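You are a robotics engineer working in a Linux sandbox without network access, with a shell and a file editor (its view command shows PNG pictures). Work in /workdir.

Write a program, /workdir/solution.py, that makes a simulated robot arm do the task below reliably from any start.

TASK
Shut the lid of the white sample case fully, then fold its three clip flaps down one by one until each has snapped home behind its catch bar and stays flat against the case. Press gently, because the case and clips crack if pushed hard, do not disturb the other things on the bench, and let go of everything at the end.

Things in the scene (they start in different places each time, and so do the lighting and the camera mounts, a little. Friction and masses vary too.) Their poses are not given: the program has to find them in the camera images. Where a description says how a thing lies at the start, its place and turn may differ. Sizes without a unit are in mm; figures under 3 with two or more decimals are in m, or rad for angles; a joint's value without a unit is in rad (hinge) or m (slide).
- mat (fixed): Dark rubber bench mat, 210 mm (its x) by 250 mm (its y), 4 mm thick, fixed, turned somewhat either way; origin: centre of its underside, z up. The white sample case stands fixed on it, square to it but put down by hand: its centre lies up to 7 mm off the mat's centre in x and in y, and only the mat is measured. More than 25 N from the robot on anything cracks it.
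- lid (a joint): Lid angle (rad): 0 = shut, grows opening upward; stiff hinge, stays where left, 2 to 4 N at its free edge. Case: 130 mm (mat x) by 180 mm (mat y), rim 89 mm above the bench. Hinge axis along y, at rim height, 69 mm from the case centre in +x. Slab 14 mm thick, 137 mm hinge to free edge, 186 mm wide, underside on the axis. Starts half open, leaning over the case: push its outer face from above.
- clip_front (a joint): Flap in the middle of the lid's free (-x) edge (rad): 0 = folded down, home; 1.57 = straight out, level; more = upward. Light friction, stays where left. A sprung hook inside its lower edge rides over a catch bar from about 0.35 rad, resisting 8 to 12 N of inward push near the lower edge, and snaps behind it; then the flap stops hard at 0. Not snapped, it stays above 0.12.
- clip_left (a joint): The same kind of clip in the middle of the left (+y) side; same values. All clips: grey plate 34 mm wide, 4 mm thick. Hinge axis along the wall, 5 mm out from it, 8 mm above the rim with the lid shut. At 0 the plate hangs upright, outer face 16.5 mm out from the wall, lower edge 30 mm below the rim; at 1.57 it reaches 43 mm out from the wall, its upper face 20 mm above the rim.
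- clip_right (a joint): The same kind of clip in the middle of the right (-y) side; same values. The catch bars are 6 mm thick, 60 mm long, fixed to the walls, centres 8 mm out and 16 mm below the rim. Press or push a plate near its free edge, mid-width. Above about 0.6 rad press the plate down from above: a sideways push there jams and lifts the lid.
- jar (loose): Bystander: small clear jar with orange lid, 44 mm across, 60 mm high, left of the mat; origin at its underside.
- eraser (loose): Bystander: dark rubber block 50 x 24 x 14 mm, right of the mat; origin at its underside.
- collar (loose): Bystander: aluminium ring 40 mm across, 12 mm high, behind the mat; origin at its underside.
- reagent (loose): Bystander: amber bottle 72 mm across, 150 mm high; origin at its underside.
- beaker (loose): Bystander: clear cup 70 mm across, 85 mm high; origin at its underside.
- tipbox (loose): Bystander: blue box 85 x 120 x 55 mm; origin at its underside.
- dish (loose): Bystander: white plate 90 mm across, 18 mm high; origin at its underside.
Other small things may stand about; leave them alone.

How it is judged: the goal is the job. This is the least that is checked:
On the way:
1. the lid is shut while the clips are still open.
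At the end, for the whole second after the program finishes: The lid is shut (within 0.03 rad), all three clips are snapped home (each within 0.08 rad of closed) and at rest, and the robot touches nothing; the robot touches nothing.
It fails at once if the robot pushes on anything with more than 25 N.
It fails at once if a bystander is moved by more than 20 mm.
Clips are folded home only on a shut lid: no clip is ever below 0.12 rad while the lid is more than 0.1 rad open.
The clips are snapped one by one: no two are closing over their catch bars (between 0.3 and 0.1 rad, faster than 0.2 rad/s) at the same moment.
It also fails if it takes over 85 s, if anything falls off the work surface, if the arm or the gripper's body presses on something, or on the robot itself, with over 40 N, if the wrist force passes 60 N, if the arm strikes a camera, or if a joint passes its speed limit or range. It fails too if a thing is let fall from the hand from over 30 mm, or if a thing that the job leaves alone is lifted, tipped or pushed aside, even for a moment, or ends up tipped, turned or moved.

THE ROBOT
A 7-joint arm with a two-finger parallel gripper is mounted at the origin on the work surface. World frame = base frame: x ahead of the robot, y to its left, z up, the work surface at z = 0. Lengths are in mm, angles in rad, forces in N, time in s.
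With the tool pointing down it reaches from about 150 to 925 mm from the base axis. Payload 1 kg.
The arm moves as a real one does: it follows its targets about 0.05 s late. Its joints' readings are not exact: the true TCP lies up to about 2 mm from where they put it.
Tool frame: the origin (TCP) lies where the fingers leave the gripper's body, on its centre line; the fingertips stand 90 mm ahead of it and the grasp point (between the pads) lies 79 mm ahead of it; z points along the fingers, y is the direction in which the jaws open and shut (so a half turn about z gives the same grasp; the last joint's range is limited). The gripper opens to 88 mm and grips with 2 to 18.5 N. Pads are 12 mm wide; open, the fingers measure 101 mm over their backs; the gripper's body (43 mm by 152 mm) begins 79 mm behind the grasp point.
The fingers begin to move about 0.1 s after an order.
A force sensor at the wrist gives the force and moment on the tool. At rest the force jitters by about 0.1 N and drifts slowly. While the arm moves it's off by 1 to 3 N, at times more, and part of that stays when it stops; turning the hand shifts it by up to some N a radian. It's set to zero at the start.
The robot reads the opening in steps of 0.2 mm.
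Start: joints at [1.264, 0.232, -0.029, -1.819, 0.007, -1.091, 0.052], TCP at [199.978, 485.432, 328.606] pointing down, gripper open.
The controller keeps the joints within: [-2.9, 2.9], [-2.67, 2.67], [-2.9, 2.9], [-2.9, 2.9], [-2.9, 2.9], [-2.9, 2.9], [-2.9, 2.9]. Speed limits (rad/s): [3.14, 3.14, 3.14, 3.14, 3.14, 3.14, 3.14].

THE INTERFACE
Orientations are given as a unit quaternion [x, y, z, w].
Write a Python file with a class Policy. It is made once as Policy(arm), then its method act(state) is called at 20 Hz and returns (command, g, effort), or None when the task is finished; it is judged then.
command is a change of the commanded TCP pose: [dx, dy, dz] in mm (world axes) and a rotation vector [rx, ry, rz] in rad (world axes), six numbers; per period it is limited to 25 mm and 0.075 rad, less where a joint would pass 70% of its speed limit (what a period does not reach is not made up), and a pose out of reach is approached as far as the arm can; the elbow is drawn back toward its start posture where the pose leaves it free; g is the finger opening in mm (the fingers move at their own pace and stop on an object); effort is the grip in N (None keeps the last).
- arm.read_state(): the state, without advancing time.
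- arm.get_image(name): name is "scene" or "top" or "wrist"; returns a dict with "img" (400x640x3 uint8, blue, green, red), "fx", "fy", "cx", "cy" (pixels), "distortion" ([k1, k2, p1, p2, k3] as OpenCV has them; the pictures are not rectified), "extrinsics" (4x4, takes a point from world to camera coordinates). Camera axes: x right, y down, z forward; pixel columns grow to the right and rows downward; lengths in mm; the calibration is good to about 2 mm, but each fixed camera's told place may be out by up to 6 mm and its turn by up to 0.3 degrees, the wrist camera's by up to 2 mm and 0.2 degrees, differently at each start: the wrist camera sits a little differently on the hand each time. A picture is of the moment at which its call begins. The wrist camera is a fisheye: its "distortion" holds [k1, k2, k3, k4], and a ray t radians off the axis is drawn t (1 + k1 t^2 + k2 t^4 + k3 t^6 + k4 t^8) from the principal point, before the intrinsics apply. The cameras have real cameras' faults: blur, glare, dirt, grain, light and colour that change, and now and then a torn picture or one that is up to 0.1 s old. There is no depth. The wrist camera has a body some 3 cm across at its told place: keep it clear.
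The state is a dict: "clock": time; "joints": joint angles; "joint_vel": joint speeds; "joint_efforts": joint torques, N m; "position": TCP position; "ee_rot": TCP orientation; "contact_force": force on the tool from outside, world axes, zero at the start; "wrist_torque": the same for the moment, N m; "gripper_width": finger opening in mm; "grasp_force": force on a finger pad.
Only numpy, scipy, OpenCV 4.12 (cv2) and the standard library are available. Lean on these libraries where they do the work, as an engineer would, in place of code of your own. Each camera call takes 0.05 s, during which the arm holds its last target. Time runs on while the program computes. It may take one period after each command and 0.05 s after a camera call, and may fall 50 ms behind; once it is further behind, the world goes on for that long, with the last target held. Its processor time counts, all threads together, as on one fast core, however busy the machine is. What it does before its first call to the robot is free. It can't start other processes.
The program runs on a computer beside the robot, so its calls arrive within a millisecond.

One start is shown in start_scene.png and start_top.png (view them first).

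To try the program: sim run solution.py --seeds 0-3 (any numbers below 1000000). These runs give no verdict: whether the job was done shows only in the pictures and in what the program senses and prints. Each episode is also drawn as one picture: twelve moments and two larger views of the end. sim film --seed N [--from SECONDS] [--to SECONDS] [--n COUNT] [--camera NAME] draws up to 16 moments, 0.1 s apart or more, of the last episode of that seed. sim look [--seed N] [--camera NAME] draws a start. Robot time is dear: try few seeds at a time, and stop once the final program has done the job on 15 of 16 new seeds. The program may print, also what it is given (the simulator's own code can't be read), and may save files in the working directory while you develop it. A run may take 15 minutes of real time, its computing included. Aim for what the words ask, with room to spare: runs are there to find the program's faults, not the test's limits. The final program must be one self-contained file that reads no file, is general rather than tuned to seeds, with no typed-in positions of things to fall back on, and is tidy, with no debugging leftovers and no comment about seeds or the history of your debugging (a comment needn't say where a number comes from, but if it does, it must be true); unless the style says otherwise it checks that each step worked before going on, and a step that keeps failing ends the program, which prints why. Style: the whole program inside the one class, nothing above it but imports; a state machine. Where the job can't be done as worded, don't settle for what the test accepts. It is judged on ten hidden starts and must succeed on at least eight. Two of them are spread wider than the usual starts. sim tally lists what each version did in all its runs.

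View /workdir/start_scene.png

View /workdir/start_top.png

```bash
cd /workdir; ls -la; sim --help; sim run --help; sim film --help; sim look --help; python3 -V; nproc
```

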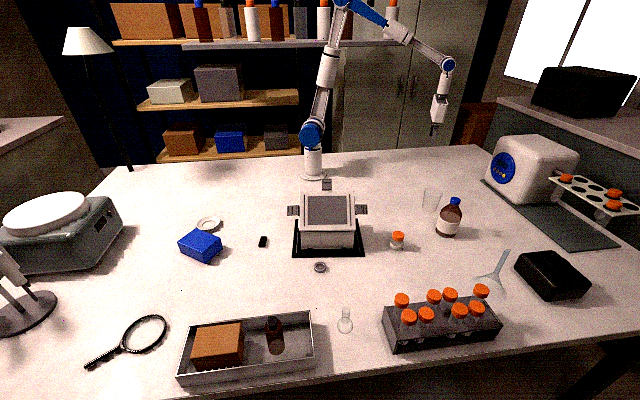

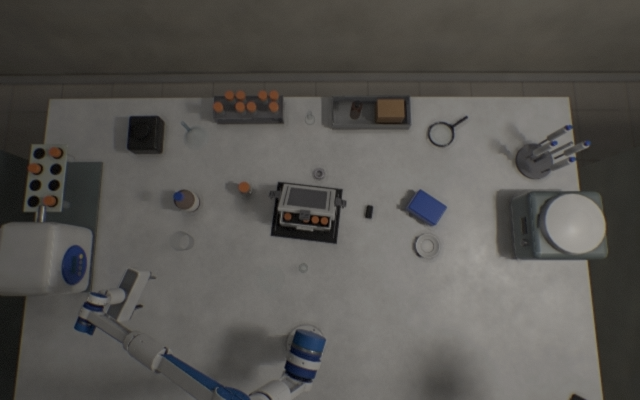

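```text
total 780
drwxr-xr-x  3 agent agent   4096 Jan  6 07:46 .
drwxr-xr-x 23 root  root    4096 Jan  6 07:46 ..
drwxr-xr-x  2 agent agent   4096 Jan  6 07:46 pics
-rw-r--r--  1 agent agent 505077 Jan  1  1970 start_scene.png
-rw-r--r--  1 agent agent 274664 Jan  1  1970 start_top.png
usage: sim [-h] {run,look,film,tally} ...

positional arguments:
  {run,look,film,tally}

options:
  -h, --help            show this help message and exit
usage: sim run [-h] [--seeds SEEDS] [--film] program

positional arguments:
  program

options:
  -h, --help     show this help message and exit
  --seeds SEEDS
  --film
usage: sim film [-h] [--seed SEED] [--from START] [--to STOP] [--n N]
                [--camera CAMERA]

options:
  -h, --help       show this help message and exit
  --seed SEED
  --from START
  --to STOP
  --n N
  --camera CAMERA
usage: sim look [-h] [--seed SEED] [--camera CAMERA]

options:
  -h, --help       show this help message and exit
  --seed SEED
  --camera CAMERA
Python 3.13.15
4
```

```bash
cd /workdir; python3 -c "
import cv2,numpy as np
a=cv2.imread('start_scene.png');b=cv2.imread('start_top.png')
A=cv2.resize(a[160:290,260:400],None,fx=5,fy=5,interpolation=cv2.INTER_CUBIC)
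B=cv2.resize(b[150:280,235:375],None,fx=5,fy=5,interpolation=cv2.INTER_CUBIC)
cv2.imwrite('z.png',np.hstack([A,B]))
"; sim look --seed 0 --camera wrist; sim look --seed 1 --camera top; sim look --seed 2; ls pics; sim tally; python3 -c "import matplotlib, scipy; print(scipy.__version__)"
```

View /workdir/z.png

```text
picture: /workdir/pics/look_1.png
picture: /workdir/pics/look_2.png
picture: /workdir/pics/look_3.png
look_1.png
look_2.png
look_3.png
no runs yet
Traceback (most recent call last):
  File "<string>", line 1, in <module>
    import matplotlib, scipy; print(scipy.__version__)
    ^^^^^^^^^^^^^^^^^^^^^^^^
ModuleNotFoundError: No module named 'matplotlib'
```

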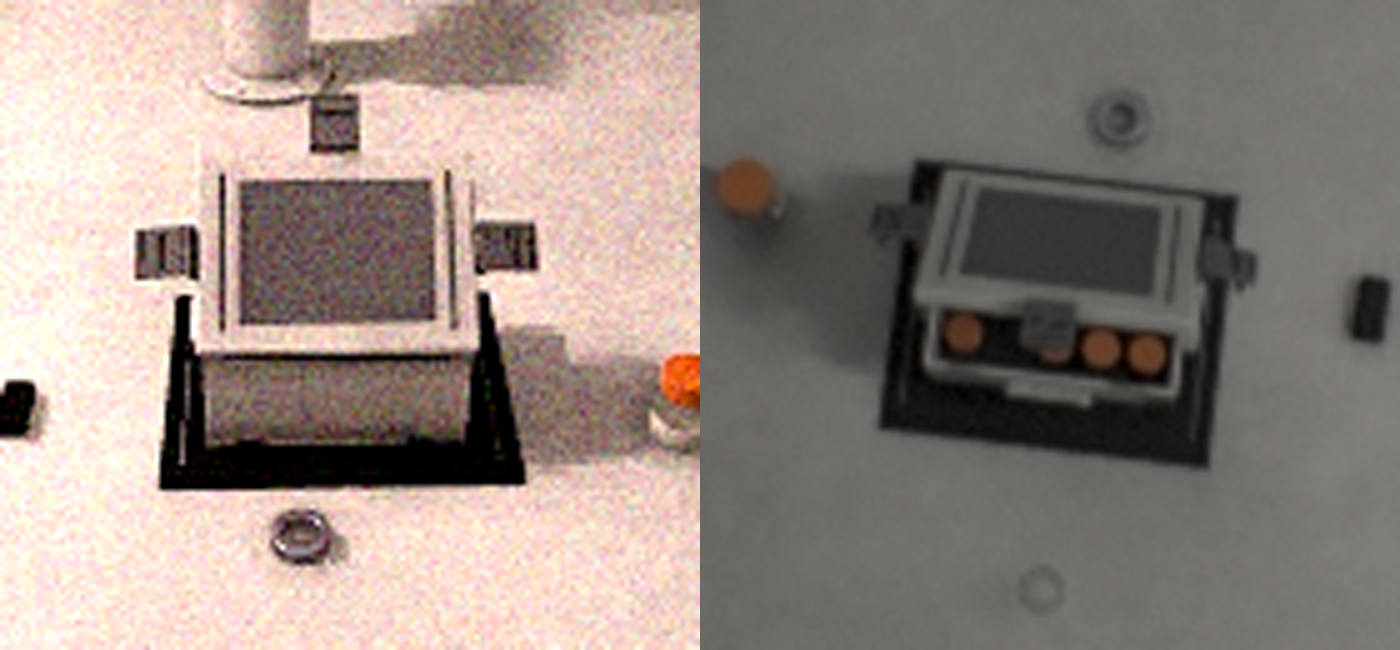

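View /workdir/pics/look_1.png

View /workdir/pics/look_2.png

View /workdir/pics/look_3.png

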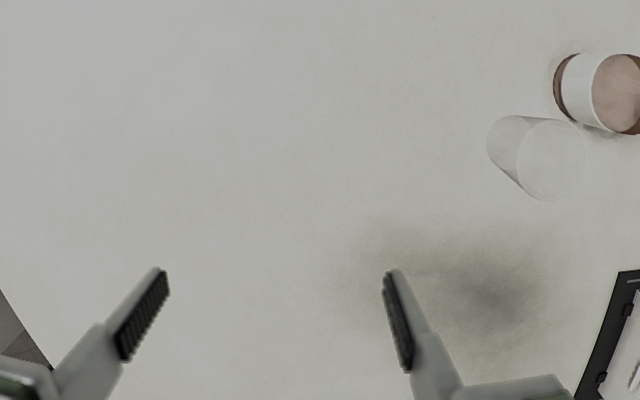

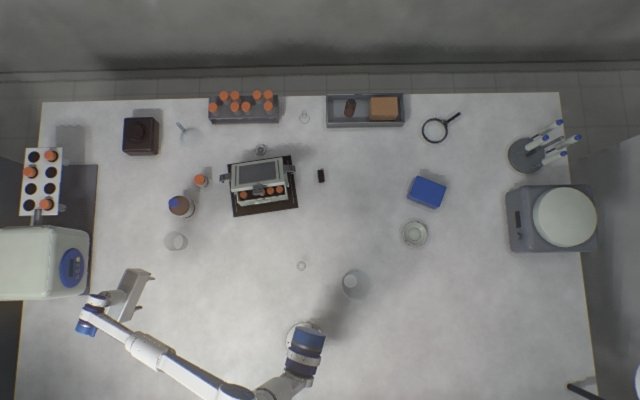

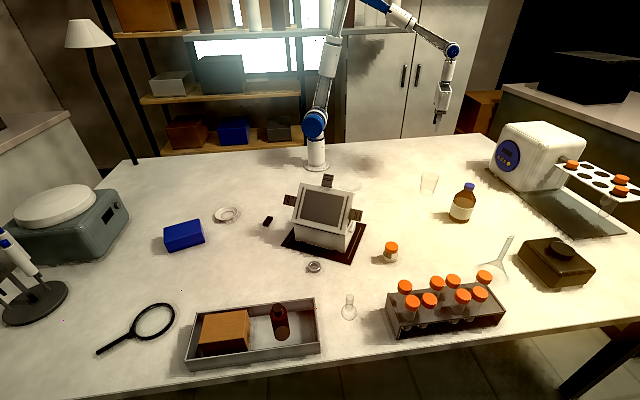

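```bash
cd /workdir; mkdir -p dev data; cat > dev/probe0.py <<'E'
import numpy as np, pickle, time
class Policy:
    def __init__(s, arm): s.arm=arm
    def act(s, st):
        d={'st':st}
        for n in ('top','scene','wrist'): d[n]=[s.arm.get_image(n) for _ in range(2)]
        pickle.dump(d,open('/workdir/data/s_%d.pkl'%int(time.time()*1000),'wb'))
        np.set_printoptions(precision=4,suppress=True)
        print(st)
        for n in ('top','scene','wrist'):
            print(n,{k:v for k,v in d[n][0].items() if k!='img'})
        return None
E
sim run dev/probe0.py --seeds 0-1; ls data pics
```

```text
seed 0: ran (1.6 s)
  peaks (forces smoothed over 0.04 s; joint_speed as a share of its limit): {'wrist_N': 0.01, 'joint_speed': 0.0}
  printed:
    {'clock': 0.0, 'joints': array([ 1.2635,  0.2322, -0.0286, -1.8194,  0.0076, -1.0907,  0.0521]), 'joint_vel': array([-0.0024, -0.0009, -0.0018, -0.0003,  0.0011,  0.0043,  0.0004]), 'joint_efforts': array([ -0.0058, -10.9719,  -0.3747,   6.6103,  -0.2202,   0.0142,
             0.0051]), 'position': array([199.9351, 485.5246, 328.2332]), 'ee_rot': array([ 0.8309,  0.5564, -0.0003,  0.0001]), 'contact_force': array([0., 0., 0.]), 'wrist_torque': array([-0.0039, -0.0025, -0.0059]), 'grasp_force': 0.0, 'gripper_width': 88.19200000000001}
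    top {'fx': 393.66, 'fy': 392.64, 'cx': 311.07, 'cy': 201.75, 'distortion': array([-0.0514,  0.0538, -0.0002,  0.0007, -0.0175]), 'extrinsics': array([[  -0.0073,   -1.    ,    0.0013,  -36.067 ],
           [  -0.9883,    0.007 ,   -0.1524,  506.4795],
           [   0.1524,   -0.0024,   -0.9883, 1399.4671],
           [   0.    ,    0.    ,    0.    ,    1.    ]])}
    scene {'fx': 276.77777777777777, 'fy': 276.77777777777777, 'cx': 319.5, 'cy': 199.5, 'distortion': array([0.0016, 0.    , 0.    , 0.    , 0.    ]), 'extrinsics': array([[   0.1382,    0.9904,    0.0058,  -42.4539],
           [   0.5817,   -0.0764,   -0.8098, -167.8624],
           [  -0.8016,    0.1154,   -0.5867, 1408.2671],
           [   0.    ,    0.    ,    0.    ,    1.    ]])}
    wrist {'fx': 419.3, 'fy': 419.0, 'cx': 319.5, 'cy': 199.5, 'distortion': array([-0.012,  0.   ,  0.   ,  0.   ]), 'extrinsics': array([[  0.924 ,  -0.3824,   0.0004, -17.4908],
           [ -0.3653,  -0.8822,   0.2971, 462.8126],
           [ -0.1132,  -0.2746,  -0.9549, 546.6004],
           [  0.    ,   0.    ,   0.    ,   1.    ]])}
seed 1: ran (1.6 s)
  peaks (forces smoothed over 0.04 s; joint_speed as a share of its limit): {'wrist_N': 0.01, 'joint_speed': 0.0}
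  printed:
    {'clock': 0.0, 'joints': array([ 1.2635,  0.2322, -0.0286, -1.8194,  0.0076, -1.0907,  0.0521]), 'joint_vel': array([-0.002 ,  0.    ,  0.0028,  0.0018,  0.0014,  0.0025,  0.001 ]), 'joint_efforts': array([ -0.0051, -10.9664,  -0.3721,   6.6169,  -0.2153,   0.0163,
             0.005 ]), 'position': array([199.9356, 485.5248, 328.2302]), 'ee_rot': array([ 0.8309,  0.5564, -0.0003,  0.0001]), 'contact_force': array([0., 0., 0.]), 'wrist_torque': array([ 0.0058, -0.0133,  0.0039]), 'grasp_force': 0.0, 'gripper_width': 88.19200000000001}
    top {'fx': 393.66, 'fy': 392.64, 'cx': 311.07, 'cy': 201.75, 'distortion': array([-0.0514,  0.0538, -0.0002,  0.0007, -0.0175]), 'extrinsics': array([[  -0.0203,   -0.9998,   -0.0034,  -15.4877],
           [  -0.9871,    0.0206,   -0.1587,  500.8815],
           [   0.1588,    0.0002,   -0.9873, 1420.6464],
           [   0.    ,    0.    ,    0.    ,    1.    ]])}
    scene {'fx': 276.77777777777777, 'fy': 276.77777777777777, 'cx': 319.5, 'cy': 199.5, 'distortion': array([0.0016, 0.    , 0.    , 0.    , 0.    ]), 'extrinsics': array([[   0.1746,    0.9846,    0.0068,  -65.7098],
           [   0.5525,   -0.0923,   -0.8284, -155.6419],
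           [  -0.815 ,    0.1484,   -0.5602, 1396.4002],
           [   0.    ,    0.    ,    0.    ,    1.    ]])}
    wrist {'fx': 419.3, 'fy': 419.0, 'cx': 319.5, 'cy': 199.5, 'distortion': array([-0.012,  0.   ,  0.   ,  0.   ]), 'extrinsics': array([[  0.924 ,  -0.3824,   0.0004, -17.4885],
           [ -0.3653,  -0.8822,   0.2971, 462.8124],
           [ -0.1132,  -0.2746,  -0.9549, 546.6023],
           [  0.    ,   0.    ,   0.    ,   1.    ]])}
2 run
data:
s_1799221660333.pkl
s_1799221660547.pkl

pics:
look_1.png
look_2.png
look_3.png
```

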